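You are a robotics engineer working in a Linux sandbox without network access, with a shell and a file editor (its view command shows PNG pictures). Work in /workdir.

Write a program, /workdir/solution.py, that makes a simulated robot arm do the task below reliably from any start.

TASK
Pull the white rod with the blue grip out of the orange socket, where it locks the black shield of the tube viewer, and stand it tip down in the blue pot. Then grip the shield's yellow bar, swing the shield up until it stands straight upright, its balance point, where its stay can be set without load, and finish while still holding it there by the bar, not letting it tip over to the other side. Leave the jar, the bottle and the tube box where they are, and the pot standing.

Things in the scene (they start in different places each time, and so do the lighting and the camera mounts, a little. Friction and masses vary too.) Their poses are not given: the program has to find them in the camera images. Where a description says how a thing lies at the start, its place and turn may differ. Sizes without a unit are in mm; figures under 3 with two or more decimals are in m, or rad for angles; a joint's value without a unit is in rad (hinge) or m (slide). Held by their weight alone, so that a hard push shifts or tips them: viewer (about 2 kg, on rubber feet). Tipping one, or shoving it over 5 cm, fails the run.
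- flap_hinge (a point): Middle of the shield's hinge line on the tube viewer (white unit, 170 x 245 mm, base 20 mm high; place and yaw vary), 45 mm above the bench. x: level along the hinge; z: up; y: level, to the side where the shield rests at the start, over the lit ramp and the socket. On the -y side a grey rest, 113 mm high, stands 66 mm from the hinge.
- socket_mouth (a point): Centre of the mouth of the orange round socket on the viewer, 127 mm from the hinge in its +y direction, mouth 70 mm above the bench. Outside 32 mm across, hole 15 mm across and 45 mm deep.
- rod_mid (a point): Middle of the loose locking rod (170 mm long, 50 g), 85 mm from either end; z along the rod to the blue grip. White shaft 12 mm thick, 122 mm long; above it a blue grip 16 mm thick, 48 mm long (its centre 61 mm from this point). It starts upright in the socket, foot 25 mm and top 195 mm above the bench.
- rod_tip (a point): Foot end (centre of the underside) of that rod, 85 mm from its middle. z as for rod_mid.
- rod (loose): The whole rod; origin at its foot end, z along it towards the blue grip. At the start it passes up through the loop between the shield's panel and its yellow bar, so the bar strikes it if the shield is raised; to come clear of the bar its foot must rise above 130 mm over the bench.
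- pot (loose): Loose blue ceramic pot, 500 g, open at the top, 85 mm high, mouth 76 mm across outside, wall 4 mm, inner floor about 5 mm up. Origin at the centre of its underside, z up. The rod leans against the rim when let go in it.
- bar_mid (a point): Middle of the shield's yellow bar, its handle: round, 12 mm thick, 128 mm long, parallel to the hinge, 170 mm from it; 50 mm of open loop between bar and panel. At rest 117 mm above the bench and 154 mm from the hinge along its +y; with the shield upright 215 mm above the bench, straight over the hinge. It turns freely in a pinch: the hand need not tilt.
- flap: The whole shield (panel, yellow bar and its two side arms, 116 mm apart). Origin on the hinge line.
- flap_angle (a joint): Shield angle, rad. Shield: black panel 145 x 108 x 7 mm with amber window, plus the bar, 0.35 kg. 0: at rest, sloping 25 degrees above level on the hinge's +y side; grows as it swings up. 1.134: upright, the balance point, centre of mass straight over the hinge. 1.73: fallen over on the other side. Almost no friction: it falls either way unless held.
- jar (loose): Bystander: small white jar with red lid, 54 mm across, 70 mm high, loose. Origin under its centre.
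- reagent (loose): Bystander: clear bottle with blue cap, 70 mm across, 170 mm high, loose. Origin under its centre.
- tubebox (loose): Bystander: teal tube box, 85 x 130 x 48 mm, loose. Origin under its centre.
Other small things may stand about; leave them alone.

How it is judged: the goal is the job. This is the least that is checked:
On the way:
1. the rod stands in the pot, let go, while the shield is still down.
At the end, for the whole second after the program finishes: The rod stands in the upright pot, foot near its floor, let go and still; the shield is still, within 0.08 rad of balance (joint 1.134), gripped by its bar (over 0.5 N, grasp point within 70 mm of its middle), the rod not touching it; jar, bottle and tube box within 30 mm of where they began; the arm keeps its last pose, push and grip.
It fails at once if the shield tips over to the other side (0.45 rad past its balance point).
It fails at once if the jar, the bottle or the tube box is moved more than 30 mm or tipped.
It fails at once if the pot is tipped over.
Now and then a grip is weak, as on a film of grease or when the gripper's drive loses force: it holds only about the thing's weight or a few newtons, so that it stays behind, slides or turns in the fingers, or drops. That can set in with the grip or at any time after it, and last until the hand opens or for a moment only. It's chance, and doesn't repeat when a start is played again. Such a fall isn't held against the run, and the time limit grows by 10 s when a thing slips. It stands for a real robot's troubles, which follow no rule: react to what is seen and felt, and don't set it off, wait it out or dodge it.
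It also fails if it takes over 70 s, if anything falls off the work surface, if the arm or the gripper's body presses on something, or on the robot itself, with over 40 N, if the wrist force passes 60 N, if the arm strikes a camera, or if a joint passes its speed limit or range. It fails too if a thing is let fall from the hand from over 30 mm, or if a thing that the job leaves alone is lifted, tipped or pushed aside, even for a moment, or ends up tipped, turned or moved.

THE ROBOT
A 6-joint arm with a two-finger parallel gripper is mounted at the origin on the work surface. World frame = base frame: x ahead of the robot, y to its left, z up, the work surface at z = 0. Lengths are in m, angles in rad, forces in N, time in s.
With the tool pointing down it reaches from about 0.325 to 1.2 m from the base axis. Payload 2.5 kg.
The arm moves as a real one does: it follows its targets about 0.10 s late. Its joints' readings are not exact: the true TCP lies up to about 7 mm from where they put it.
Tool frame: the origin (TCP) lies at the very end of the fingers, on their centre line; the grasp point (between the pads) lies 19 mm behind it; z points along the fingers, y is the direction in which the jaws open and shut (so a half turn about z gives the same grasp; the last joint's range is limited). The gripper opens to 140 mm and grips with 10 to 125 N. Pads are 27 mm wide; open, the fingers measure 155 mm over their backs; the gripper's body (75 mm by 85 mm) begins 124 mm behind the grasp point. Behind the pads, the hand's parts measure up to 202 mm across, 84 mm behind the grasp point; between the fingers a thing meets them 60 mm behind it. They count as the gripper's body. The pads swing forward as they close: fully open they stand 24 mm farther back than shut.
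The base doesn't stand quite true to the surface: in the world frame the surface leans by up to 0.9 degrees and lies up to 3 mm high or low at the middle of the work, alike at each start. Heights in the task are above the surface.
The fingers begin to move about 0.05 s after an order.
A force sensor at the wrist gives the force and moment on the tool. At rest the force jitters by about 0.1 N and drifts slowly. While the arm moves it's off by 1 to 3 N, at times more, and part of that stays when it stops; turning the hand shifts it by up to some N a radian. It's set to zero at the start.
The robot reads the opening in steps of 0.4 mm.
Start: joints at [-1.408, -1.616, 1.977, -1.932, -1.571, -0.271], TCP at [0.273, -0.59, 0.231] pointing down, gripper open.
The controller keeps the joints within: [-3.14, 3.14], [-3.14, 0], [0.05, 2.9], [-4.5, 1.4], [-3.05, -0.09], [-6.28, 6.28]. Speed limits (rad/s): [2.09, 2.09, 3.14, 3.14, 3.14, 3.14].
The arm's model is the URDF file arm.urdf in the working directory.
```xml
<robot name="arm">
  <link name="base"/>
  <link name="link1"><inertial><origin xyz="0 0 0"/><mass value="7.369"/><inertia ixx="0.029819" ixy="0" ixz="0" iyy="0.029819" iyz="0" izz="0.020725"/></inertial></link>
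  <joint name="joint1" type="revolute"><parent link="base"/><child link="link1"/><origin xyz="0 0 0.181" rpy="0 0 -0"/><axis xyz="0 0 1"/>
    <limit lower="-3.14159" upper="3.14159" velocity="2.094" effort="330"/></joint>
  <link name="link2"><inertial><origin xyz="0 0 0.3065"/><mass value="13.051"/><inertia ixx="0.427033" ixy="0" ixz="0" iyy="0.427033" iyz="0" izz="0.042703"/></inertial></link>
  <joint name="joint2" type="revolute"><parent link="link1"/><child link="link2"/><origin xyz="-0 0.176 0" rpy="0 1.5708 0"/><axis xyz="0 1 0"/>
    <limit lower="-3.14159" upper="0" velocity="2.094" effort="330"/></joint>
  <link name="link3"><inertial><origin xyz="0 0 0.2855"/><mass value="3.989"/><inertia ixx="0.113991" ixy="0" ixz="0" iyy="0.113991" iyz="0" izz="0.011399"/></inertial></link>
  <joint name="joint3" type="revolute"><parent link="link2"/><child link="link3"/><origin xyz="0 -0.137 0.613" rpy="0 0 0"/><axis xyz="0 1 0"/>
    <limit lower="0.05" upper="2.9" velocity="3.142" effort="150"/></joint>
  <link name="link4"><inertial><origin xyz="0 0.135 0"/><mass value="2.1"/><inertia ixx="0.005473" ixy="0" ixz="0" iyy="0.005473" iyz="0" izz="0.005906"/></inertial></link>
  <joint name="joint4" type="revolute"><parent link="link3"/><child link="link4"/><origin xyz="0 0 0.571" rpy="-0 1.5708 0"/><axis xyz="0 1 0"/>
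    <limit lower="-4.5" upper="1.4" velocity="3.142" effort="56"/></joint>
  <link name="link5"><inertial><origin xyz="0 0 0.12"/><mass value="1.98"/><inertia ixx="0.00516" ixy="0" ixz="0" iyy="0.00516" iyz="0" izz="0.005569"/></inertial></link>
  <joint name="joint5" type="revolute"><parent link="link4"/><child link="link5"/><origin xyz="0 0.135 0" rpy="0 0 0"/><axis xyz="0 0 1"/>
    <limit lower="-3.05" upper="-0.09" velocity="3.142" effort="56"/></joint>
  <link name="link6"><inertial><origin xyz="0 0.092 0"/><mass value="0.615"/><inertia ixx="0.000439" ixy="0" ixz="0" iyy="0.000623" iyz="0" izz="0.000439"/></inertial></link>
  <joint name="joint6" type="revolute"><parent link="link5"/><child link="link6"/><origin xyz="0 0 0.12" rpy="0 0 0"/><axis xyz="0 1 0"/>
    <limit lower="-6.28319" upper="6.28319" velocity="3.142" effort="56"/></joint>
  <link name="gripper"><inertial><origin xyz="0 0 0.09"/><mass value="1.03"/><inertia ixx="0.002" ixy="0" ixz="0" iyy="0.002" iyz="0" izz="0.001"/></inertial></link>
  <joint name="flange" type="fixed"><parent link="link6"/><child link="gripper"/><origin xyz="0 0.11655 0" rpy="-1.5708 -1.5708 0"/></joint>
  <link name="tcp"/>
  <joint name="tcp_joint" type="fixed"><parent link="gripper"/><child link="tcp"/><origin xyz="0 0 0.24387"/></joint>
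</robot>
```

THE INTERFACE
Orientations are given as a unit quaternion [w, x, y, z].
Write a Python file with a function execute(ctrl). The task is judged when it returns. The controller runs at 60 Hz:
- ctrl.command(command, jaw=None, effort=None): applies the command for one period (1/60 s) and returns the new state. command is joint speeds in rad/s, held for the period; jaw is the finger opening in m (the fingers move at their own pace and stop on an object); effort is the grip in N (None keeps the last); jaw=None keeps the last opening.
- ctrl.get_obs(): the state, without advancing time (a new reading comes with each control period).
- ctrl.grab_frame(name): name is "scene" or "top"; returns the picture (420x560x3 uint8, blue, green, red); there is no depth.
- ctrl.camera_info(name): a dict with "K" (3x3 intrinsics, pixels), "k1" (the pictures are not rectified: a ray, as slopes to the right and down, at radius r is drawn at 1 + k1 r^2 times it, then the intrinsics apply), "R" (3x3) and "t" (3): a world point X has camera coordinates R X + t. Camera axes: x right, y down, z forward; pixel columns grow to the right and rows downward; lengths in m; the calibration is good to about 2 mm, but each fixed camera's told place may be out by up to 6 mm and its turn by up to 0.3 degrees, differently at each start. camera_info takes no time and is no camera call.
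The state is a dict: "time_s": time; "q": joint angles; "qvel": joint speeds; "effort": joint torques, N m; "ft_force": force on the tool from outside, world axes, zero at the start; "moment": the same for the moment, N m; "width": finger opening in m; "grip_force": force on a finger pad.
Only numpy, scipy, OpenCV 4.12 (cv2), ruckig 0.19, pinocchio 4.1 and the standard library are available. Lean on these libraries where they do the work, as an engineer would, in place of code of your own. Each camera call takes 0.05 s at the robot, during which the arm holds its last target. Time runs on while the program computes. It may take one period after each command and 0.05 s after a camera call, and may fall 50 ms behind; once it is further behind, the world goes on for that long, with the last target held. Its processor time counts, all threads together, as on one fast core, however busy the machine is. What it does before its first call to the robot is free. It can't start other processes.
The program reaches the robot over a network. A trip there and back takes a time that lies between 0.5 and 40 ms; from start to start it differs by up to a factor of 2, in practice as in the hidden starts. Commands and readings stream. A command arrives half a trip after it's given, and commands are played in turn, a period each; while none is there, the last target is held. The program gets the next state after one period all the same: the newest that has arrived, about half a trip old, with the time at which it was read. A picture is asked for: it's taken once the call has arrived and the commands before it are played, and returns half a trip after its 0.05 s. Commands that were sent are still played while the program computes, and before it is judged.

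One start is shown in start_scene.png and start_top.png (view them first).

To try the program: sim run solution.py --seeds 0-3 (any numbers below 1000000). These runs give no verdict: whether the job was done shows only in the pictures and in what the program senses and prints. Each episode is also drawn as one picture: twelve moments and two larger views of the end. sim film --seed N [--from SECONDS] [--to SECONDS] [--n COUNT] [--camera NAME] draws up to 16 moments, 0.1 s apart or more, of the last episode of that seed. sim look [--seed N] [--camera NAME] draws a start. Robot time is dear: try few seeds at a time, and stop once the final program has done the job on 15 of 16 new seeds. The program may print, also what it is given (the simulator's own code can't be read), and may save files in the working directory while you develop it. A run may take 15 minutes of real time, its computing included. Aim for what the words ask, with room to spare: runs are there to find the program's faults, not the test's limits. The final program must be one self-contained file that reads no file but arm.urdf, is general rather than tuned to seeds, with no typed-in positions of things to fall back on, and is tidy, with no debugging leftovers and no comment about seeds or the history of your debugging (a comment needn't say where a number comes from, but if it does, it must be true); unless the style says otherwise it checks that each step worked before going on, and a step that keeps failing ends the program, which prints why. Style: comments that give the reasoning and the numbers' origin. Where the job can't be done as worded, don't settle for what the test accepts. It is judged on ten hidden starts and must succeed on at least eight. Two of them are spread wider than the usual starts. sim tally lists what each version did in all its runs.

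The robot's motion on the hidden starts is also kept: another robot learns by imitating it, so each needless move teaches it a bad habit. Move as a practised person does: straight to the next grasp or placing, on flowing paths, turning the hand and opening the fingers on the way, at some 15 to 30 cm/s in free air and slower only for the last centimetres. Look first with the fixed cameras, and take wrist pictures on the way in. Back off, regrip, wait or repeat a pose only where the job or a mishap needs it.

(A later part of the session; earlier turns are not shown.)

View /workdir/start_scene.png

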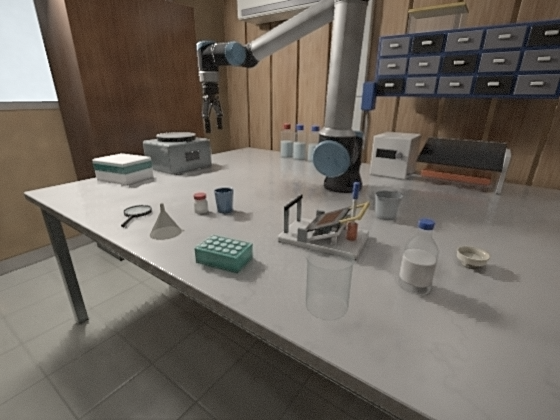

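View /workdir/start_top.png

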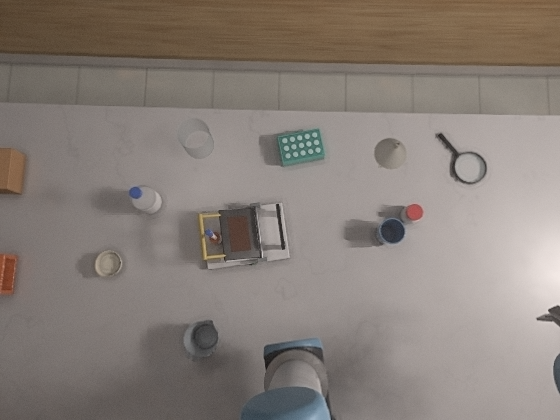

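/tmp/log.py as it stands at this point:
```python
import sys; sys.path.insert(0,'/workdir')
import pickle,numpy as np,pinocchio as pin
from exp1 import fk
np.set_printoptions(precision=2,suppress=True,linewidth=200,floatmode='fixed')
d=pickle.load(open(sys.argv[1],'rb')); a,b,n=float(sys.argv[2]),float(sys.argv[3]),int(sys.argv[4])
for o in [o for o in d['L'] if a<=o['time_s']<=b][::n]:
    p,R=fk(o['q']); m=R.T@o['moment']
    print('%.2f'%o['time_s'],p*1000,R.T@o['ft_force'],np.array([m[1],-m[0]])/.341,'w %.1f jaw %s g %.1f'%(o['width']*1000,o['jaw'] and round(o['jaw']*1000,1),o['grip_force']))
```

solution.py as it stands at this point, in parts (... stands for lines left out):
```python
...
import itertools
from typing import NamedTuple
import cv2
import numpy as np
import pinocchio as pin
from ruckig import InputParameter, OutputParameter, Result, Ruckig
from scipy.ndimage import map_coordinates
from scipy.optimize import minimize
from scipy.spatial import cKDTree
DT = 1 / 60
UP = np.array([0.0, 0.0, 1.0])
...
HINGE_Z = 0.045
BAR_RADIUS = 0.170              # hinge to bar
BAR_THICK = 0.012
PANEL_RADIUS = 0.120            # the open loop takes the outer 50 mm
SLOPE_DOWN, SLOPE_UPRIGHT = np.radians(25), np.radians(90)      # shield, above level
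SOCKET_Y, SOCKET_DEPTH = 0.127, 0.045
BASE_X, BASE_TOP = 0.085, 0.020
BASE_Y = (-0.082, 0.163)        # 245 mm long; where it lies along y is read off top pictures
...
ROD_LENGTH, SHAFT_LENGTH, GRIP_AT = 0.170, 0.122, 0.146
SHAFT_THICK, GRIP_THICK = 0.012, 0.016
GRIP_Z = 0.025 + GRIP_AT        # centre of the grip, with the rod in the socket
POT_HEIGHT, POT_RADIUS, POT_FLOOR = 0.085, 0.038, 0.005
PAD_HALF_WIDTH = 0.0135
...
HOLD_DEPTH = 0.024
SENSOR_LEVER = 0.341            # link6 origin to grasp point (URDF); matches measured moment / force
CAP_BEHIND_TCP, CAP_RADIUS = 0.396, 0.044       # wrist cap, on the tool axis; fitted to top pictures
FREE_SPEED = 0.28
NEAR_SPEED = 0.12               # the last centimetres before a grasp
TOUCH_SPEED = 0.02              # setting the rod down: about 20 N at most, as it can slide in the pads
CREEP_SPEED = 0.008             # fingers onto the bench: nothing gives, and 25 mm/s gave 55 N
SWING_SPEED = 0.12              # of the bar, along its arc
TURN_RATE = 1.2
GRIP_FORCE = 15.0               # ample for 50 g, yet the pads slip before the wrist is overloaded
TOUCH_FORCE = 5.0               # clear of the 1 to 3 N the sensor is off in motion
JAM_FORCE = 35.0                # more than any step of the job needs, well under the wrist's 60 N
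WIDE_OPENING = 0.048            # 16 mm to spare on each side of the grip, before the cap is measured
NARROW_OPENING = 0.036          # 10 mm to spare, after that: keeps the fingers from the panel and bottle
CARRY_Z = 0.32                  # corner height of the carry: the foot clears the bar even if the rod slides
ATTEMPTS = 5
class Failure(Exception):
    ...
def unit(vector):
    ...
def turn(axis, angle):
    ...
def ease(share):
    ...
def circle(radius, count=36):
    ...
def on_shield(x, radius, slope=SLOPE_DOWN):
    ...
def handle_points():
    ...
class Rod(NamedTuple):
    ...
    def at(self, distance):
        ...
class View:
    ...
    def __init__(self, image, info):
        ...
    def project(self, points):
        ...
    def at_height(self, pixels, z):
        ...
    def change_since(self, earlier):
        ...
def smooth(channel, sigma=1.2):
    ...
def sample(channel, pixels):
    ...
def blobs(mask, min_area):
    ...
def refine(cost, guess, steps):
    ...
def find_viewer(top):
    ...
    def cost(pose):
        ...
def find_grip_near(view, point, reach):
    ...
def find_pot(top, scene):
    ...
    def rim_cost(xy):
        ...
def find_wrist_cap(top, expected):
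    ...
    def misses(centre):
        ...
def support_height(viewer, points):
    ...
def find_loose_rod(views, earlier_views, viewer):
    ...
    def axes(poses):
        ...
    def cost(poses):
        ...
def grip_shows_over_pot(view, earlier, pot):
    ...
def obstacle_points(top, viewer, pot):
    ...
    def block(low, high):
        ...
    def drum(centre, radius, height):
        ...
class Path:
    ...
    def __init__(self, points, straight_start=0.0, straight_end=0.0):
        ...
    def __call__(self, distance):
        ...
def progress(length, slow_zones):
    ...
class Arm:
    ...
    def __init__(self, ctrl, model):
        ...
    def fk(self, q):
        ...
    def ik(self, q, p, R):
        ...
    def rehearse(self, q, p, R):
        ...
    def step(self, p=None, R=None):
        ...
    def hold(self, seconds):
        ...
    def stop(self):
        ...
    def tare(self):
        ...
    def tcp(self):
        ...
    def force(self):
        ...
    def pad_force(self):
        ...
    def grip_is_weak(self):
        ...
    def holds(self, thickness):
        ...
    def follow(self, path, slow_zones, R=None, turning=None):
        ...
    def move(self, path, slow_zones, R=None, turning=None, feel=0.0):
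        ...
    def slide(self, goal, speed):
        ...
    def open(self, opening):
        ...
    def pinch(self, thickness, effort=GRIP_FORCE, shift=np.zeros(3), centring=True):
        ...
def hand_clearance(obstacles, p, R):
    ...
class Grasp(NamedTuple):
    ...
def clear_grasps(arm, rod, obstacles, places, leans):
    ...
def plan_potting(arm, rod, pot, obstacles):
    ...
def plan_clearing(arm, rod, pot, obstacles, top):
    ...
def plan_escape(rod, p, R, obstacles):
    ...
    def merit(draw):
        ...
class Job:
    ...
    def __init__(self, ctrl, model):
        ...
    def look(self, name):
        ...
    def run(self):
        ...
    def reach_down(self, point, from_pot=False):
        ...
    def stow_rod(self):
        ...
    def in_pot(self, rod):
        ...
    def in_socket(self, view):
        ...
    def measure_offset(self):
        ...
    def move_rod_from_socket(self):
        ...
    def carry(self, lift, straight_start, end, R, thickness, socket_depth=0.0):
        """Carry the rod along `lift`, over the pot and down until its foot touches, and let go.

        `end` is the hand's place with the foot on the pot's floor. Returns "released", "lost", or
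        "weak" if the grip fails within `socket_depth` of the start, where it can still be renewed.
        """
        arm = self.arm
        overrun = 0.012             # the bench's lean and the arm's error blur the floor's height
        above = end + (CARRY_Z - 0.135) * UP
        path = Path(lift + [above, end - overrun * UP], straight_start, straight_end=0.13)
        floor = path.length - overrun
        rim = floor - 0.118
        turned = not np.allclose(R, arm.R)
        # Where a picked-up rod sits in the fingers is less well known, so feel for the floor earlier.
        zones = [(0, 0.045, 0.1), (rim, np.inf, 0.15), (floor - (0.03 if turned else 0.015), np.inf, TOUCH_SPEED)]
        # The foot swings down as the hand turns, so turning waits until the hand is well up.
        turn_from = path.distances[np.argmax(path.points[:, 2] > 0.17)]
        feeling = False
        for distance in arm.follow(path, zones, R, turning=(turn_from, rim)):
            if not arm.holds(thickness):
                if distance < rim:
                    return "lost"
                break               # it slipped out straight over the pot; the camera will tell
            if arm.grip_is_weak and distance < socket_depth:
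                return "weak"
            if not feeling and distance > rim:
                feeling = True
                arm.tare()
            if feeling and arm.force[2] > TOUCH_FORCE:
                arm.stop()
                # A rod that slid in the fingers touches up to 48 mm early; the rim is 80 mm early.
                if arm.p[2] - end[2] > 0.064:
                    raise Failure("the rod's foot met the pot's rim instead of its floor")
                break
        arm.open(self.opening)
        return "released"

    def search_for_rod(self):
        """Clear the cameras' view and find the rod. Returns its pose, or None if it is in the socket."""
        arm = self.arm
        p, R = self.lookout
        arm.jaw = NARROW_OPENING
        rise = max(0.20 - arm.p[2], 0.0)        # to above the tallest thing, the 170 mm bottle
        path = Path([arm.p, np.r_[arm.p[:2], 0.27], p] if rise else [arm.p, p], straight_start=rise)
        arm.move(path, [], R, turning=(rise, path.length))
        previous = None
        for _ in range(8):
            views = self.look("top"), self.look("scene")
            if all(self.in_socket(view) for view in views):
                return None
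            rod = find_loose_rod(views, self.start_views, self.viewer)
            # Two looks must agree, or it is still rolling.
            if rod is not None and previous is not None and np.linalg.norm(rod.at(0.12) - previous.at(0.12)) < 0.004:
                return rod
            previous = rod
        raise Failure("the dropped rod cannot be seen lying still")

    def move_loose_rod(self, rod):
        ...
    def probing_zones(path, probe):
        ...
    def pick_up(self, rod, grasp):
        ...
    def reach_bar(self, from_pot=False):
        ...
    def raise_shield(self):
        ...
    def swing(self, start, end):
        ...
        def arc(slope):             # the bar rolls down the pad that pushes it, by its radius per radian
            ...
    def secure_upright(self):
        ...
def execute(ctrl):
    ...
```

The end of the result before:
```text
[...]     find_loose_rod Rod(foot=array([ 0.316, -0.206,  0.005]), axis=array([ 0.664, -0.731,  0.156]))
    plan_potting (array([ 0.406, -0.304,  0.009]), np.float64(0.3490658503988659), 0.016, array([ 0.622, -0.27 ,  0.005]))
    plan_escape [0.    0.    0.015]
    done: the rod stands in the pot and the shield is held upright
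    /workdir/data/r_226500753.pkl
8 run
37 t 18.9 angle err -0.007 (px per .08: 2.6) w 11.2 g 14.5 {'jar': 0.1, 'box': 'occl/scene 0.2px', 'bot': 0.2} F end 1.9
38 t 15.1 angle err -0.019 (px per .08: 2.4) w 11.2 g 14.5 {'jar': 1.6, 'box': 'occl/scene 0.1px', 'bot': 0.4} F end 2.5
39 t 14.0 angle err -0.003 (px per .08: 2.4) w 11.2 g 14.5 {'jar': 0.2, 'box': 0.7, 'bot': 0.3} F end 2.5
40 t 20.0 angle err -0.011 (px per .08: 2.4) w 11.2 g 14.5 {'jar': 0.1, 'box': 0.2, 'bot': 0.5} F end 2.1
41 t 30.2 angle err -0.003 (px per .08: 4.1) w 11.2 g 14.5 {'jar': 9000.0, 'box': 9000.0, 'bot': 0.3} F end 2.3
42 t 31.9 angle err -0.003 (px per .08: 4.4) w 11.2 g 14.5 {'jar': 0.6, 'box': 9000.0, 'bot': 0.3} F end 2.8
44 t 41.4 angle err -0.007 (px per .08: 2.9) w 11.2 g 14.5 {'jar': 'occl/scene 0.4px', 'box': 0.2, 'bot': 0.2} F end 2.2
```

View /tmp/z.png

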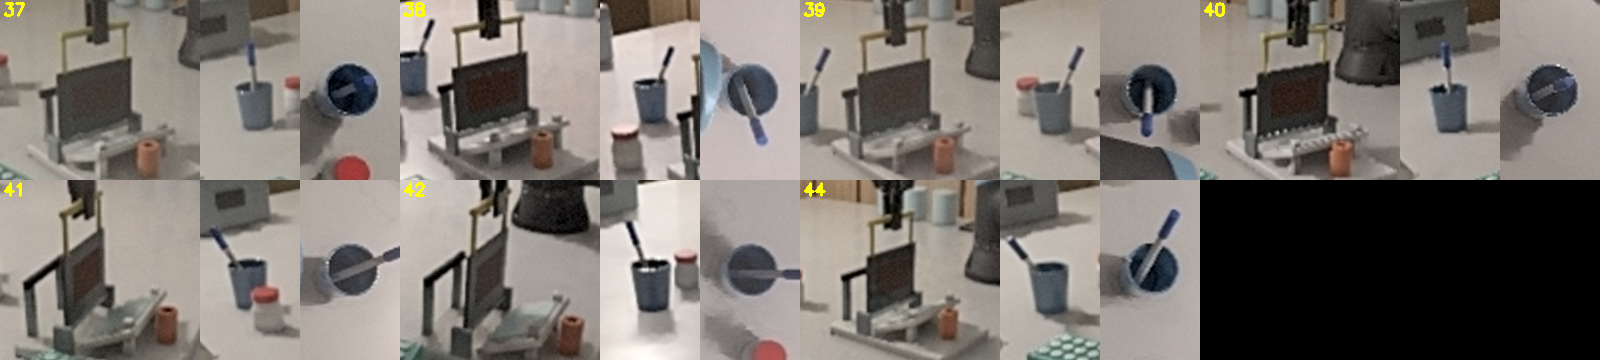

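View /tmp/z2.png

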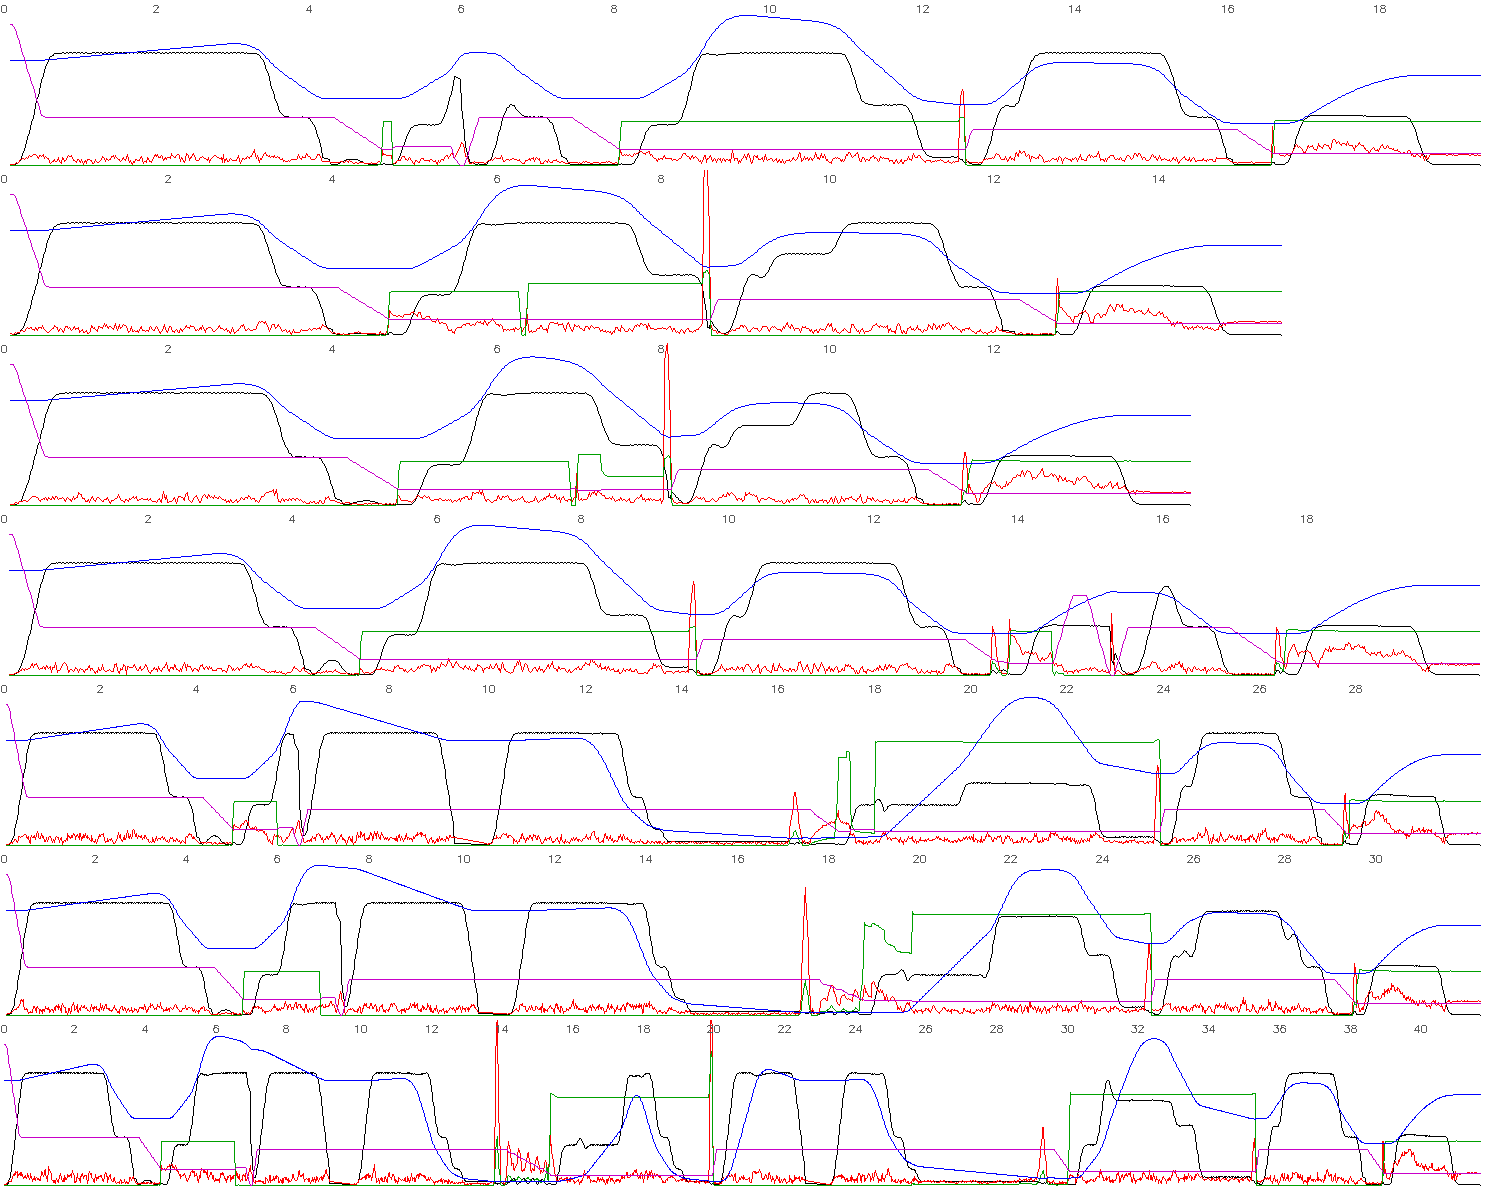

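```bash
cd /workdir; python3 - <<'E'
exec(open('/tmp/ed.py').read())
between("        zones = [(0, 0.045, 0.1), (rim","    def search_for_rod",'''        zones = [(0, SOCKET_DEPTH, 0.1), (rim, np.inf, 0.14),
                 (floor - (0.03 if turned else 0.015), np.inf, TOUCH_SPEED)]
        # The foot swings down as the hand turns, so turning waits until the hand is well up.
        turn_from = path.distances[np.argmax(path.points[:, 2] > 0.17)]
        over_pot = False
        for distance in arm.follow(path, zones, R, turning=(turn_from, rim)):
            if not over_pot and distance > rim:
                over_pot = True
                arm.tare()
            if over_pot:
                if arm.grip_is_weak or self.descent_ends(thickness):
                    break
            elif not arm.holds(thickness):
                return "lost"
            elif arm.grip_is_weak and distance < socket_depth:
                return "weak"
        arm.stop()
        if arm.grip_is_weak and not self.descent_ends(thickness):
            # Go on slowly: should the rod slide out, the fingers shut and would ram its top.
            for _ in arm.follow(Path([arm.p, end - overrun * UP]), [(0, np.inf, 0.04)]):
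                if self.descent_ends(thickness):
                    break
            arm.stop()
        # A rod that has slid in the fingers touches up to 48 mm early; on the rim it is 80 mm early.
        if arm.holds(thickness) and arm.p[2] - end[2] > 0.064:
            raise Failure("the rod's foot met the pot's rim instead of its floor")
        arm.open(self.opening)
        return "released"           # or slipped out straight over the pot; the cameras will tell

    def descent_ends(self, thickness):
        return self.arm.force[2] > TOUCH_FORCE or not self.arm.holds(thickness)

''')
save()
E
rm -f data/lock*; echo "drop:2.6 drop:2.45 drop:2.75" > modes.txt; (for i in 1 2 3; do sim run fault.py --seeds 43; done) | tee run6.txt | grep -v -e drawn -e '^1 run'; python3 /tmp/ver.py run6.txt; awk 'length>115' solution.py | head; sed -n '/^class Job/,$p' solution.py
```

```text
seed 43: ran (22.05 s)
  peaks (forces smoothed over 0.04 s; joint_speed as a share of its limit): {'wrist_N': 12.69, 'joint_speed': 0.28}
  printed:
    FAULT drop:2.6
    the grip on the rod did not hold; taking it again
    the grip on the rod did not hold; taking it again
    done: the rod stands in the pot and the shield is held upright
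    /workdir/data/r_226575402.pkl
seed 43: ran (15.47 s)
  peaks (forces smoothed over 0.04 s; joint_speed as a share of its limit): {'wrist_N': 7.27, 'joint_speed': 0.28}
  printed:
    FAULT drop:2.45
    done: the rod stands in the pot and the shield is held upright
    /workdir/data/r_226597970.pkl
seed 43: ran (15.69 s)
  peaks (forces smoothed over 0.04 s; joint_speed as a share of its limit): {'wrist_N': 7.59, 'joint_speed': 0.28}
  printed:
    FAULT drop:2.75
    done: the rod stands in the pot and the shield is held upright
    /workdir/data/r_226621600.pkl
43 t 20.1 angle err -0.007 (px per .08: 2.8) w 11.2 g 14.5 {'jar': 'occl/scene 0.4px', 'box': 0.2, 'bot': 0.6} F end 2.4
43 t 13.6 angle err -0.007 (px per .08: 2.8) w 11.2 g 14.5 {'jar': 'occl/scene 0.6px', 'box': 0.4, 'bot': 0.5} F end 1.9
43 t 13.8 angle err -0.007 (px per .08: 2.8) w 11.2 g 14.5 {'jar': 'occl/scene 0.3px', 'box': 0.5, 'bot': 0.5} F end 2.0
        total = 1500 * np.maximum(-gap, 0).mean(-1) + 500 * np.maximum(gap.min(-1), 0) + 60 * points[..., 2].mean(-1)
    for half_x, half_y, front, back in ((PAD_HALF_WIDTH, inner + 0.009, 0.0, 0.06), (0.016, inner + 0.033, 0.06, 0.1),
            if rod is not None and previous is not None and np.linalg.norm(rod.at(0.12) - previous.at(0.12)) < 0.004:
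class Job:
    """Things' places are kept as the top camera sees them; `offset` turns them into arm goals."""

    def __init__(self, ctrl, model):
        self.ctrl = ctrl
        self.scene_shift = np.zeros(2)
        self.start_views = top, scene = self.look("top"), self.look("scene")
        self.arm = Arm(ctrl, model)
        self.lookout = self.arm.p, self.arm.R       # from here the arm hides nothing
        self.offset = np.zeros(3)
        self.opening = WIDE_OPENING

        self.viewer, self.pot = find_viewer(top), find_pot(top, scene)
        if self.viewer is None:
            raise Failure("the top camera shows no viewer with a rod in its socket")
        if self.pot is None:
            raise Failure("the top camera shows no blue pot")
        # The rod has play in its hole, so its grip is taken as seen, not from the viewer's pose.
        self.grip = top.at_height(find_grip_near(top, self.viewer * np.array([0, SOCKET_Y, GRIP_Z]), 0.02), GRIP_Z)
        # The grip also brings the scene camera into line with the top camera.
        seen = find_grip_near(scene, self.grip, 0.04)
        if seen is not None:
            self.scene_shift = seen - scene.project(self.grip)
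            scene.K[:2, 2] += self.scene_shift

    def look(self, name):
        view = View(self.ctrl.grab_frame(name), self.ctrl.camera_info(name))
        if name == "scene":
            view.K[:2, 2] += self.scene_shift
        return view

    def run(self):
        self.stow_rod()
        self.raise_shield()

    def reach_down(self, point, from_pot=False):
        """Bring the open hand down round a point on the viewer, jaws across the hinge.

        False if a finger met something on the way down.
        """
        arm = self.arm
        goal = point + self.offset - HOLD_DEPTH * UP
        R = min((self.viewer.rotation * (-sign, sign, -1) for sign in (1, -1)),
                key=lambda R: np.linalg.norm(pin.log3(R @ arm.R.T)))
        distance = np.linalg.norm((goal - arm.p)[:2])
        points, straight_start = [arm.p], 0.0
        if from_pot:                # draw the fingers off the rod, and above its top, before leaving
            back = arm.p - 0.07 * arm.R[:, 2]
            points, straight_start = [arm.p, np.r_[back[:2], max(back[2], 0.23)]], 0.04
        if distance > 0.008:
            points.append(goal + np.clip(distance, 0.06, 0.13) * UP)
        path = Path(points + [goal], straight_start, straight_end=0.055)    # the rod's top is 48 mm up
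        last = path.length - 0.055
        return not arm.move(path, [(0, straight_start, 0.15), (last, np.inf, NEAR_SPEED)], R,
                            turning=(2 * straight_start, max(0.9 * last, 0.8 * path.length - 0.1)), feel=0.055)

    # ---- the rod

    def stow_rod(self):
        """Get the rod into the pot. Ends with the open hand round the shield's bar."""
        loose = None                # the rod's pose, once it has been dropped
        for _ in range(ATTEMPTS):
            outcome = self.move_rod_from_socket() if loose is None else self.move_loose_rod(loose)
            if outcome == "in socket":
                print("the grip on the rod did not hold; taking it again")
                continue
            if outcome == "released":
                self.reach_bar(from_pot=True)
                if any(grip_shows_over_pot(self.look(name), self.start_views[i], self.pot)
                       for i, name in ((1, "scene"), (0, "top"))):
                    return
            print("the rod is not in the hand or seen in the pot; looking for it")
            loose = self.search_for_rod()
            if loose is not None and self.in_pot(loose):
                self.reach_bar()
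                return
        raise Failure(f"the rod is not in the pot after {ATTEMPTS} tries")

    def in_pot(self, rod):
        return rod.axis[2] > 0.6 and np.linalg.norm((rod.at(0.05) - self.pot)[:2]) < POT_RADIUS - 0.008

    def in_socket(self, view):
        seen = find_grip_near(view, self.grip, 0.03)
        return seen is not None and np.linalg.norm(seen - view.project(self.grip)) < 4      # about 12 mm

    def measure_offset(self):
        """Update the camera-to-arm offset from the wrist cap, and return the change."""
        top = self.look("top")
        p, R = self.arm.fk(np.array(self.ctrl.get_obs()["q"]))
        expected = p - CAP_BEHIND_TCP * R[:, 2]
        seen = find_wrist_cap(top, expected)
        if seen is None:
            print("the wrist cap is not seen; going by the cameras' calibration alone")
            return np.zeros(3)
        change = expected - seen - self.offset
        self.offset, self.opening = expected - seen, NARROW_OPENING
        return change

    def move_rod_from_socket(self):
        """Returns "released" (in the pot), "in socket" (try again) or "lost"."""
        arm = self.arm
        arm.jaw = WIDE_OPENING
        arrived = self.reach_down(self.grip)
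        shift = self.measure_offset()
        if not arrived:
            arm.slide(arm.p + 0.03 * UP, NEAR_SPEED)
            return "in socket"
        if not arm.pinch(GRIP_THICK, shift=shift):
            arm.open(WIDE_OPENING)
            return "in socket"

        start = arm.p
        end = self.pot + self.offset + (POT_FLOOR + GRIP_AT - HOLD_DEPTH) * UP
        # Straight up for 110 mm, until the foot is above the bar; gently while it is in the hole.
        outcome = self.carry([start, np.r_[start[:2], CARRY_Z + 0.02]], 0.11, end, arm.R, GRIP_THICK,
                             socket_depth=SOCKET_DEPTH)
        if outcome == "weak":       # the foot is still in the hole: set the rod down before opening
            arm.slide(start, 0.05)
        elif outcome == "released" or not self.in_socket(self.look("scene")):
            return outcome
        arm.open(WIDE_OPENING)
        return "in socket"

    def carry(self, lift, straight_start, end, R, thickness, socket_depth=0.0):
        """Carry the rod along `lift`, over the pot and down until its foot touches, and let go.

        `end` is the hand's place with the foot on the pot's floor. Returns "released", "lost", or
        "weak" if the grip fails within `socket_depth` of the start, where it can still be renewed.
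        """
        arm = self.arm
        overrun = 0.012             # the bench's lean and the arm's error blur the floor's height
        above = end + (CARRY_Z - 0.135) * UP
        path = Path(lift + [above, end - overrun * UP], straight_start, straight_end=0.13)
        floor = path.length - overrun
        rim = floor - 0.118
        turned = not np.allclose(R, arm.R)
        # Where a picked-up rod sits in the fingers is less well known, so feel for the floor earlier.
        zones = [(0, SOCKET_DEPTH, 0.1), (rim, np.inf, 0.14),
                 (floor - (0.03 if turned else 0.015), np.inf, TOUCH_SPEED)]
        # The foot swings down as the hand turns, so turning waits until the hand is well up.
        turn_from = path.distances[np.argmax(path.points[:, 2] > 0.17)]
        over_pot = False
        for distance in arm.follow(path, zones, R, turning=(turn_from, rim)):
            if not over_pot and distance > rim:
                over_pot = True
                arm.tare()
            if over_pot:
                if arm.grip_is_weak or self.descent_ends(thickness):
                    break
            elif not arm.holds(thickness):
                return "lost"
            elif arm.grip_is_weak and distance < socket_depth:
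                return "weak"
        arm.stop()
        if arm.grip_is_weak and not self.descent_ends(thickness):
            # Go on slowly: should the rod slide out, the fingers shut and would ram its top.
            for _ in arm.follow(Path([arm.p, end - overrun * UP]), [(0, np.inf, 0.04)]):
                if self.descent_ends(thickness):
                    break
            arm.stop()
        # A rod that has slid in the fingers touches up to 48 mm early; on the rim it is 80 mm early.
        if arm.holds(thickness) and arm.p[2] - end[2] > 0.064:
            raise Failure("the rod's foot met the pot's rim instead of its floor")
        arm.open(self.opening)
        return "released"           # or slipped out straight over the pot; the cameras will tell

    def descent_ends(self, thickness):
        return self.arm.force[2] > TOUCH_FORCE or not self.arm.holds(thickness)

    def search_for_rod(self):
        """Clear the cameras' view and find the rod. Returns its pose, or None if it is in the socket."""
        arm = self.arm
        p, R = self.lookout
        arm.jaw = NARROW_OPENING
        rise = max(0.20 - arm.p[2], 0.0)        # to above the tallest thing, the 170 mm bottle
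        path = Path([arm.p, np.r_[arm.p[:2], 0.27], p] if rise else [arm.p, p], straight_start=rise)
        arm.move(path, [], R, turning=(rise, path.length))
        previous = None
        for _ in range(8):
            views = self.look("top"), self.look("scene")
            if all(self.in_socket(view) for view in views):
                return None
            rod = find_loose_rod(views, self.start_views, self.viewer)
            # Two looks must agree, or it is still rolling.
            if rod is not None and previous is not None and np.linalg.norm(rod.at(0.12) - previous.at(0.12)) < 0.004:
                return rod
            previous = rod
        raise Failure("the dropped rod cannot be seen lying still")

    def move_loose_rod(self, rod):
        """Stand a dropped rod in the pot, or first move it clear. Returns "released" or "lost"."""
        arm, top = self.arm, self.start_views[0]
        obstacles = cKDTree(obstacle_points(top, self.viewer, self.pot) + self.offset)
        rod, pot = Rod(rod.foot + self.offset, rod.axis), self.pot + self.offset
        potting = plan_potting(arm, rod, pot, obstacles)
        plan = potting or plan_clearing(arm, rod, pot, obstacles, top)
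        if plan is None:
            raise Failure("the dropped rod lies where the hand cannot take it without hitting something")
        grasp = plan[0]
        rod = self.pick_up(rod, grasp)
        if rod is None:
            return "lost"
        escape = arm.p + plan_escape(rod, arm.p, arm.R, obstacles)
        straight = np.linalg.norm(escape - arm.p) - 0.01
        if potting:
            _, foot, spin = plan
            return self.carry([arm.p, escape, np.r_[escape[:2], CARRY_Z]], straight,
                              foot + spin @ (arm.p - rod.foot), spin @ arm.R, grasp.thickness)

        print("the rod is hemmed in; moving it to free bench first")
        spot = (arm.p + plan[1]) * (1, 1, 0) - 0.008 * UP       # 8 mm past the bench, to be sure to touch
        over = [np.r_[point[:2], 0.20] for point in (escape, spot)]
        path = Path([arm.p, escape] + over + [spot], straight, straight_end=0.13)
        arm.move(path, [(0, 0.045, 0.1)] + self.probing_zones(path, 0.022), feel=0.06)
        arm.open(NARROW_OPENING)
        return "lost"

    @staticmethod
    def probing_zones(path, probe):
        """Slow down in steps, so that the lagging arm really is creeping over the last `probe` metres."""
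        return [(path.length - probe - margin, np.inf, speed)
                for margin, speed in ((0.05, NEAR_SPEED), (0.01, 0.04), (0.0, CREEP_SPEED))]

    def pick_up(self, rod, grasp):
        """Grip a dropped rod. Returns its pose as touch has corrected it, or None if it is not held."""
        arm, inward = self.arm, grasp.R[:, 2]
        arm.jaw = NARROW_OPENING
        # Come in along the fingers from above everything on the viewer.
        entry, straight = [max(z - grasp.p[2], 0.06) / -inward[2] for z in (0.24, 0.14)]
        path = Path([arm.p, grasp.p - entry * inward, grasp.p], straight_end=straight)
        if arm.move(path, self.probing_zones(path, grasp.probe), grasp.R,
                    turning=(0.0, path.length - straight), feel=0.06):
            # The pads' lower corners are on what the rod lies on, which gives its true height.
            corner = arm.p - PAD_HALF_WIDTH * np.sin(grasp.lean) * UP
            too_high = rod.at((corner - rod.foot) @ rod.axis)[2] - grasp.thickness / 2 - corner[2]
            rod = Rod(rod.foot - too_high * UP, rod.axis)
            arm.slide(arm.p - 0.004 * inward, TOUCH_SPEED)      # room for the pads to reach forward
        arm.hold(0.1)
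        for _ in range(2):
            # Twice the force: the rod's weight now tries to turn it in the pads.
            if arm.pinch(grasp.thickness, effort=2 * GRIP_FORCE):
                return rod
            arm.open(NARROW_OPENING)
        arm.slide(arm.p - straight * inward, NEAR_SPEED)
        return None

    # ---- the shield

    def reach_bar(self, from_pot=False):
        if not self.reach_down(self.viewer * on_shield(0, BAR_RADIUS), from_pot):
            raise Failure("a finger met something on the way down to the shield's bar")

    def raise_shield(self):
        """Starts with the open hand round the bar and ends holding the shield upright."""
        arm = self.arm
        for _ in range(ATTEMPTS):
            if arm.pinch(BAR_THICK):
                slope = self.swing(SLOPE_DOWN, SLOPE_UPRIGHT)
                if slope == SLOPE_UPRIGHT and self.secure_upright():
                    return
                if arm.holds(BAR_THICK):
                    self.swing(slope, SLOPE_DOWN)
            print("the grip on the bar did not hold; taking it again")
            fell = not arm.holds(BAR_THICK)
            arm.open(WIDE_OPENING)
            if fell:
                self.reach_bar()
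        raise Failure(f"the shield is not upright after {ATTEMPTS} tries")

    def swing(self, start, end):
        """Lead the bar along its arc. Returns the slope reached, short of `end` if the grip fails.

        The arc is hung from where the hand is, not from the camera's hinge: the pinch has centred
        the hand on the bar. The hand gives way along the hinge and in height, where the bar can slide
        in the pads, but not across the hinge, since that direction sets the final angle.
        """
        arm, axes = self.arm, self.viewer.rotation

        def arc(slope):             # the bar rolls down the pad that pushes it, by its radius per radian
            return axes @ on_shield(0, BAR_RADIUS, slope) + BAR_THICK / 2 * slope * UP

        anchor = arm.p - arc(start)
        for distance in progress(BAR_RADIUS * abs(end - start), [(0, np.inf, SWING_SPEED)]):
            slope = start + np.sign(end - start) * distance / BAR_RADIUS
            outward = axes @ (0, np.cos(slope), np.sin(slope))
            force = arm.pad_force
            # Gains in m/s per N, low enough for a contact of some 15 N/mm and a lag of 0.15 s.
            anchor = anchor + DT * (0.0003 * (force @ axes[:, 0]) * axes[:, 0] + 0.0005 * (force @ outward) * UP)
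            arm.step(anchor + arc(slope))
            if np.linalg.norm(arm.force) > JAM_FORCE:
                arm.stop()
                raise Failure("the shield does not swing freely")
            if not arm.holds(BAR_THICK):
                arm.stop()
                return slope
            # Low down, the shield's weight can prise a weak grip open. Higher up it hardly weighs on
            # the pads, and it is safer to go on and renew the grip at the top.
            if end > start and arm.grip_is_weak and slope < np.radians(55):
                return slope
        return end

    def secure_upright(self):
        """Let the arm settle and check the grip, renewing a weak one with the bar caged by the fingers."""
        arm = self.arm
        for _ in range(ATTEMPTS):
            arm.hold(0.25)
            if not arm.holds(BAR_THICK):
                return False
            if not arm.grip_is_weak:
                return True
            print("the grip on the upright shield is weak; renewing it")
            arm.open(0.030)         # the bar can move 9 mm either way, 0.05 rad
            arm.pinch(BAR_THICK, centring=False)
        raise Failure("the shield is upright, but the grip on its bar stays weak")


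def execute(ctrl):
    model = pin.buildModelFromUrdf("arm.urdf")
    try:
        Job(ctrl, model).run()
    except Failure as failure:
        print(f"stopped: {failure}")
    else:
        print("done: the rod stands in the pot and the shield is held upright")
```

```bash
cd /workdir; python3 /tmp/log.py data/r_226575402.pkl 4.2 12.5 6
```

```text
4.20 [555.05  26.42 146.99] [-0.42 -0.07 -0.06] [ 0.09 -0.04] w 24.7 jaw 21.3 g 0.0
4.30 [555.10  26.43 146.99] [-0.46  0.13 -0.09] [ 0.07 -0.06] w 19.7 jaw 16.3 g 0.0
4.40 [555.13  26.36 147.03] [-0.52  1.60 -0.57] [0.03 2.04] w 15.4 jaw 9.7 g 14.5
4.50 [555.14  26.29 147.04] [-0.57  1.27 -0.19] [-0.00  1.79] w 15.4 jaw 0.0 g 14.5
4.60 [554.98  26.29 147.54] [-0.04  1.59  1.52] [0.16 2.56] w 15.4 jaw 0.0 g 14.7
4.70 [554.83  26.35 151.81] [-1.07  0.57  1.01] [0.06 1.11] w 15.8 jaw 0.0 g 3.3
4.80 [555.17  26.33 159.78] [-0.39  0.35 -0.95] [0.13 0.62] w 15.8 jaw 0.0 g 2.1
4.90 [555.47  26.28 161.51] [-0.25  0.34 -0.83] [0.07 0.47] w 15.8 jaw 0.0 g 1.8
5.00 [555.31  26.31 157.94] [-0.27  0.47  0.01] [0.08 0.75] w 15.8 jaw 0.0 g 2.6
5.10 [555.19  26.32 153.00] [-0.96  0.63 -0.43] [0.06 1.07] w 15.8 jaw 0.0 g 3.1
5.20 [555.06  26.34 148.67] [-0.69  0.86 -0.38] [0.06 1.16] w 15.8 jaw 0.0 g 3.4
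5.30 [555.01  26.38 147.12] [-0.31 -0.01  0.21] [ 0.07 -0.08] w 20.1 jaw 48.0 g 0.0
5.40 [555.07  26.41 146.97] [-0.39  0.02 -0.18] [ 0.07 -0.05] w 44.4 jaw 48.0 g 0.0
5.56 [555.10  26.44 146.99] [-0.35  0.07 -0.14] [ 0.08 -0.06] w 47.9 jaw 46.3 g 0.0
5.66 [555.11  26.44 146.99] [-0.45  0.09 -0.08] [ 0.08 -0.05] w 44.4 jaw 41.3 g 0.0
5.76 [555.13  26.45 147.00] [-0.41 -0.05 -0.01] [ 0.08 -0.06] w 39.4 jaw 36.3 g 0.0
5.86 [555.17  26.47 147.00] [-0.35 -0.09 -0.22] [ 0.07 -0.05] w 34.4 jaw 31.3 g 0.0
5.96 [555.20  26.49 147.00] [-0.50 -0.00 -0.06] [ 0.08 -0.07] w 29.3 jaw 26.3 g 0.0
6.06 [555.21  26.49 146.99] [-0.43  0.02 -0.03] [ 0.08 -0.08] w 24.7 jaw 21.3 g 0.0
6.16 [555.21  26.49 147.00] [-0.51  0.02  0.04] [ 0.09 -0.10] w 19.7 jaw 16.3 g 0.0
6.26 [555.25  26.39 147.04] [-0.32  2.40 -0.26] [0.06 2.84] w 15.4 jaw 9.7 g 14.5
6.36 [555.25  26.29 147.05] [-0.40  1.80 -0.21] [0.01 2.48] w 15.4 jaw 0.0 g 14.5
6.46 [555.08  26.30 147.54] [-0.30  2.26  1.69] [0.33 2.66] w 15.4 jaw 0.0 g 14.6
6.56 [554.96  26.34 151.82] [-0.57  1.20  2.30] [0.51 2.50] w 15.4 jaw 0.0 g 14.6
6.66 [555.06  26.34 160.54] [-0.50  1.30  0.56] [0.16 2.00] w 15.4 jaw 0.0 g 14.5
6.76 [555.16  26.35 170.49] [-0.59  1.04  0.42] [0.08 1.50] w 15.4 jaw 0.0 g 14.5
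6.86 [555.20  26.37 180.52] [-0.61  1.30  1.20] [0.09 1.02] w 15.4 jaw 0.0 g 14.5
6.96 [555.20  26.42 190.54] [-1.22 -0.67 -0.33] [ 0.12 -0.13] w 15.4 jaw 0.0 g 14.6
7.06 [555.11  26.48 201.43] [-0.38 -0.38  1.71] [ 0.09 -0.01] w 16.2 jaw 17.5 g 0.2
7.16 [554.98  26.51 217.03] [-0.92 -0.30  1.22] [ 0.11 -0.29] w 17.4 jaw 17.5 g 0.2
7.26 [555.07  26.48 239.75] [-0.85 -0.10  1.04] [ 0.08 -0.08] w 17.4 jaw 17.5 g 0.0
7.36 [555.55  24.95 266.81] [-0.17 -1.51  0.30] [-0.07 -0.65] w 17.4 jaw 0.0 g 0.0
7.52 [558.83  10.07 301.42] [ 0.21  1.58 -2.95] [0.31 0.70] w 0.0 jaw 48.0 g 0.0
7.62 [558.81   7.73 304.34] [-0.48  0.13 -0.25] [0.06 0.07] w 20.1 jaw 48.0 g 0.0
7.72 [558.57   7.58 304.29] [-0.39 -0.10  0.09] [ 0.06 -0.05] w 45.2 jaw 48.0 g 0.0
7.82 [558.49   7.61 304.18] [-0.31  0.12 -0.23] [ 0.07 -0.07] w 47.9 jaw 48.0 g 0.0
7.92 [558.55   7.91 302.85] [-0.25  0.53 -0.49] [0.09 0.03] w 47.9 jaw 48.0 g 0.0
8.02 [558.44   9.02 296.91] [-0.52 -0.32 -0.98] [ 0.12 -0.03] w 47.9 jaw 48.0 g 0.0
8.12 [557.96  10.84 287.51] [-0.60 -0.41 -0.16] [ 0.09 -0.05] w 47.9 jaw 48.0 g 0.0
8.22 [557.62  12.74 277.69] [-0.21  0.59 -0.19] [ 0.08 -0.05] w 47.9 jaw 48.0 g 0.0
8.32 [557.29  14.64 267.82] [-0.84  0.52 -1.13] [ 0.06 -0.07] w 47.9 jaw 48.0 g 0.0
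8.42 [556.96  16.52 257.95] [-0.44 -0.40 -0.61] [ 0.04 -0.06] w 47.9 jaw 48.0 g 0.0
8.52 [556.64  18.39 248.08] [-0.21  0.54  0.44] [ 0.08 -0.09] w 47.9 jaw 48.0 g 0.0
8.62 [556.32  20.25 238.20] [ 0.26 -0.12 -0.18] [ 0.09 -0.06] w 47.9 jaw 48.0 g 0.0
8.72 [556.00  22.09 228.32] [-0.92 -0.30 -0.24] [ 0.08 -0.07] w 47.9 jaw 48.0 g 0.0
8.82 [555.70  23.87 218.44] [-0.74  0.25 -0.28] [ 0.06 -0.07] w 47.9 jaw 48.0 g 0.0
8.92 [555.40  25.56 208.52] [-0.11 -0.41 -0.57] [ 0.05 -0.13] w 47.9 jaw 48.0 g 0.0
9.02 [555.30  26.37 198.34] [0.37 0.22 0.34] [ 0.07 -0.12] w 47.9 jaw 48.0 g 0.0
9.12 [555.31  26.47 187.00] [-0.35 -0.30 -0.98] [ 0.11 -0.08] w 47.9 jaw 48.0 g 0.0
9.22 [555.27  26.48 175.04] [ 0.61 -0.19 -0.02] [ 0.06 -0.05] w 47.9 jaw 48.0 g 0.0
9.32 [555.25  26.48 163.09] [ 0.23 -0.34 -0.08] [ 0.10 -0.07] w 47.9 jaw 48.0 g 0.0
9.42 [555.13  26.51 152.87] [-0.09  0.09  1.16] [ 0.10 -0.08] w 47.9 jaw 48.0 g 0.0
9.57 [555.01  26.54 147.08] [-0.28  0.04  0.27] [ 0.09 -0.06] w 47.9 jaw 47.2 g 0.0
9.68 [555.15  26.51 146.95] [-0.40 -0.07  0.08] [ 0.12 -0.06] w 45.2 jaw 42.2 g 0.0
9.78 [555.19  26.50 146.98] [-0.40  0.07 -0.04] [ 0.10 -0.05] w 40.5 jaw 37.2 g 0.0
9.88 [555.18  26.50 146.99] [-0.34 -0.04 -0.04] [ 0.08 -0.08] w 35.5 jaw 32.2 g 0.0
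9.97 [555.16  26.51 146.99] [-0.40 -0.21  0.11] [ 0.08 -0.04] w 30.5 jaw 27.2 g 0.0
10.07 [555.16  26.51 147.00] [-0.37 -0.17 -0.15] [ 0.07 -0.05] w 25.5 jaw 22.2 g 0.0
10.18 [555.16  26.51 147.00] [-0.50 -0.11  0.07] [ 0.08 -0.04] w 20.5 jaw 17.2 g 0.0
10.28 [555.16  26.49 147.00] [-0.55  2.10 -1.34] [-0.03  2.72] w 15.4 jaw 11.3 g 11.0
10.38 [555.19  26.33 147.05] [-0.40  1.58 -0.15] [-0.02  2.20] w 15.4 jaw 0.0 g 14.5
10.47 [555.05  26.34 147.31] [-0.34  1.87  1.63] [0.18 2.36] w 15.4 jaw 0.0 g 14.5
10.57 [554.87  26.38 150.71] [-0.11  2.01  1.83] [0.06 2.25] w 15.4 jaw 0.0 g 14.5
10.68 [554.95  26.39 158.91] [-0.15  2.24  1.50] [0.10 1.80] w 15.4 jaw 0.0 g 14.5
10.78 [555.09  26.39 168.81] [-0.47  1.22  1.24] [-0.02  1.29] w 15.4 jaw 0.0 g 14.5
10.88 [555.12  26.41 178.83] [-0.93  0.36  0.61] [-0.18  0.87] w 15.4 jaw 0.0 g 14.5
10.97 [555.12  26.45 188.84] [-0.17  1.08  0.41] [-0.02  0.08] w 15.4 jaw 0.0 g 14.5
11.07 [555.07  26.49 199.41] [0.55 0.41 1.41] [ 0.10 -0.05] w 15.4 jaw 0.0 g 14.6
11.18 [554.91  26.54 213.91] [-0.75  0.48  2.02] [ 0.09 -0.06] w 15.4 jaw 0.0 g 14.6
11.28 [554.94  26.53 235.49] [-1.56  0.83  0.95] [ 0.10 -0.06] w 15.4 jaw 0.0 g 14.6
11.38 [555.32  25.60 262.18] [-1.92 -0.63 -0.15] [-0.04 -0.61] w 15.4 jaw 0.0 g 14.6
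11.47 [556.89  17.82 288.63] [-0.47 -2.22 -1.11] [-0.07 -0.87] w 15.4 jaw 0.0 g 14.6
11.57 [560.17  -0.04 309.05] [-1.34 -0.65 -1.55] [ 0.00 -0.53] w 15.4 jaw 0.0 g 14.6
11.68 [564.38 -24.28 321.24] [ 0.02  0.06 -0.83] [ 0.03 -0.24] w 15.4 jaw 0.0 g 14.6
11.78 [568.93 -51.00 327.20] [-1.72  0.64  0.42] [ 0.06 -0.09] w 15.4 jaw 0.0 g 14.6
11.88 [573.62 -78.43 329.33] [-1.17 -0.46  1.25] [ 0.05 -0.02] w 15.4 jaw 0.0 g 14.6
11.97 [ 578.34 -105.98  328.93] [-1.30 -0.01  1.72] [ 0.11 -0.03] w 15.4 jaw 0.0 g 14.6
12.07 [ 583.05 -133.47  327.03] [-0.76 -0.02  0.23] [ 0.06 -0.05] w 15.4 jaw 0.0 g 14.6
12.18 [ 587.79 -160.96  324.79] [0.70 0.75 0.76] [ 0.06 -0.04] w 15.4 jaw 0.0 g 14.6
12.28 [ 592.56 -188.45  322.21] [ 0.20  0.15 -0.40] [ 0.10 -0.00] w 15.4 jaw 0.0 g 14.6
12.38 [ 597.31 -215.79  318.38] [-0.34  0.94 -0.54] [0.08 0.01] w 15.4 jaw 0.0 g 14.6
12.47 [ 602.00 -242.76  312.57] [-0.47  0.03  0.02] [0.09 0.02] w 15.4 jaw 0.0 g 14.6
```

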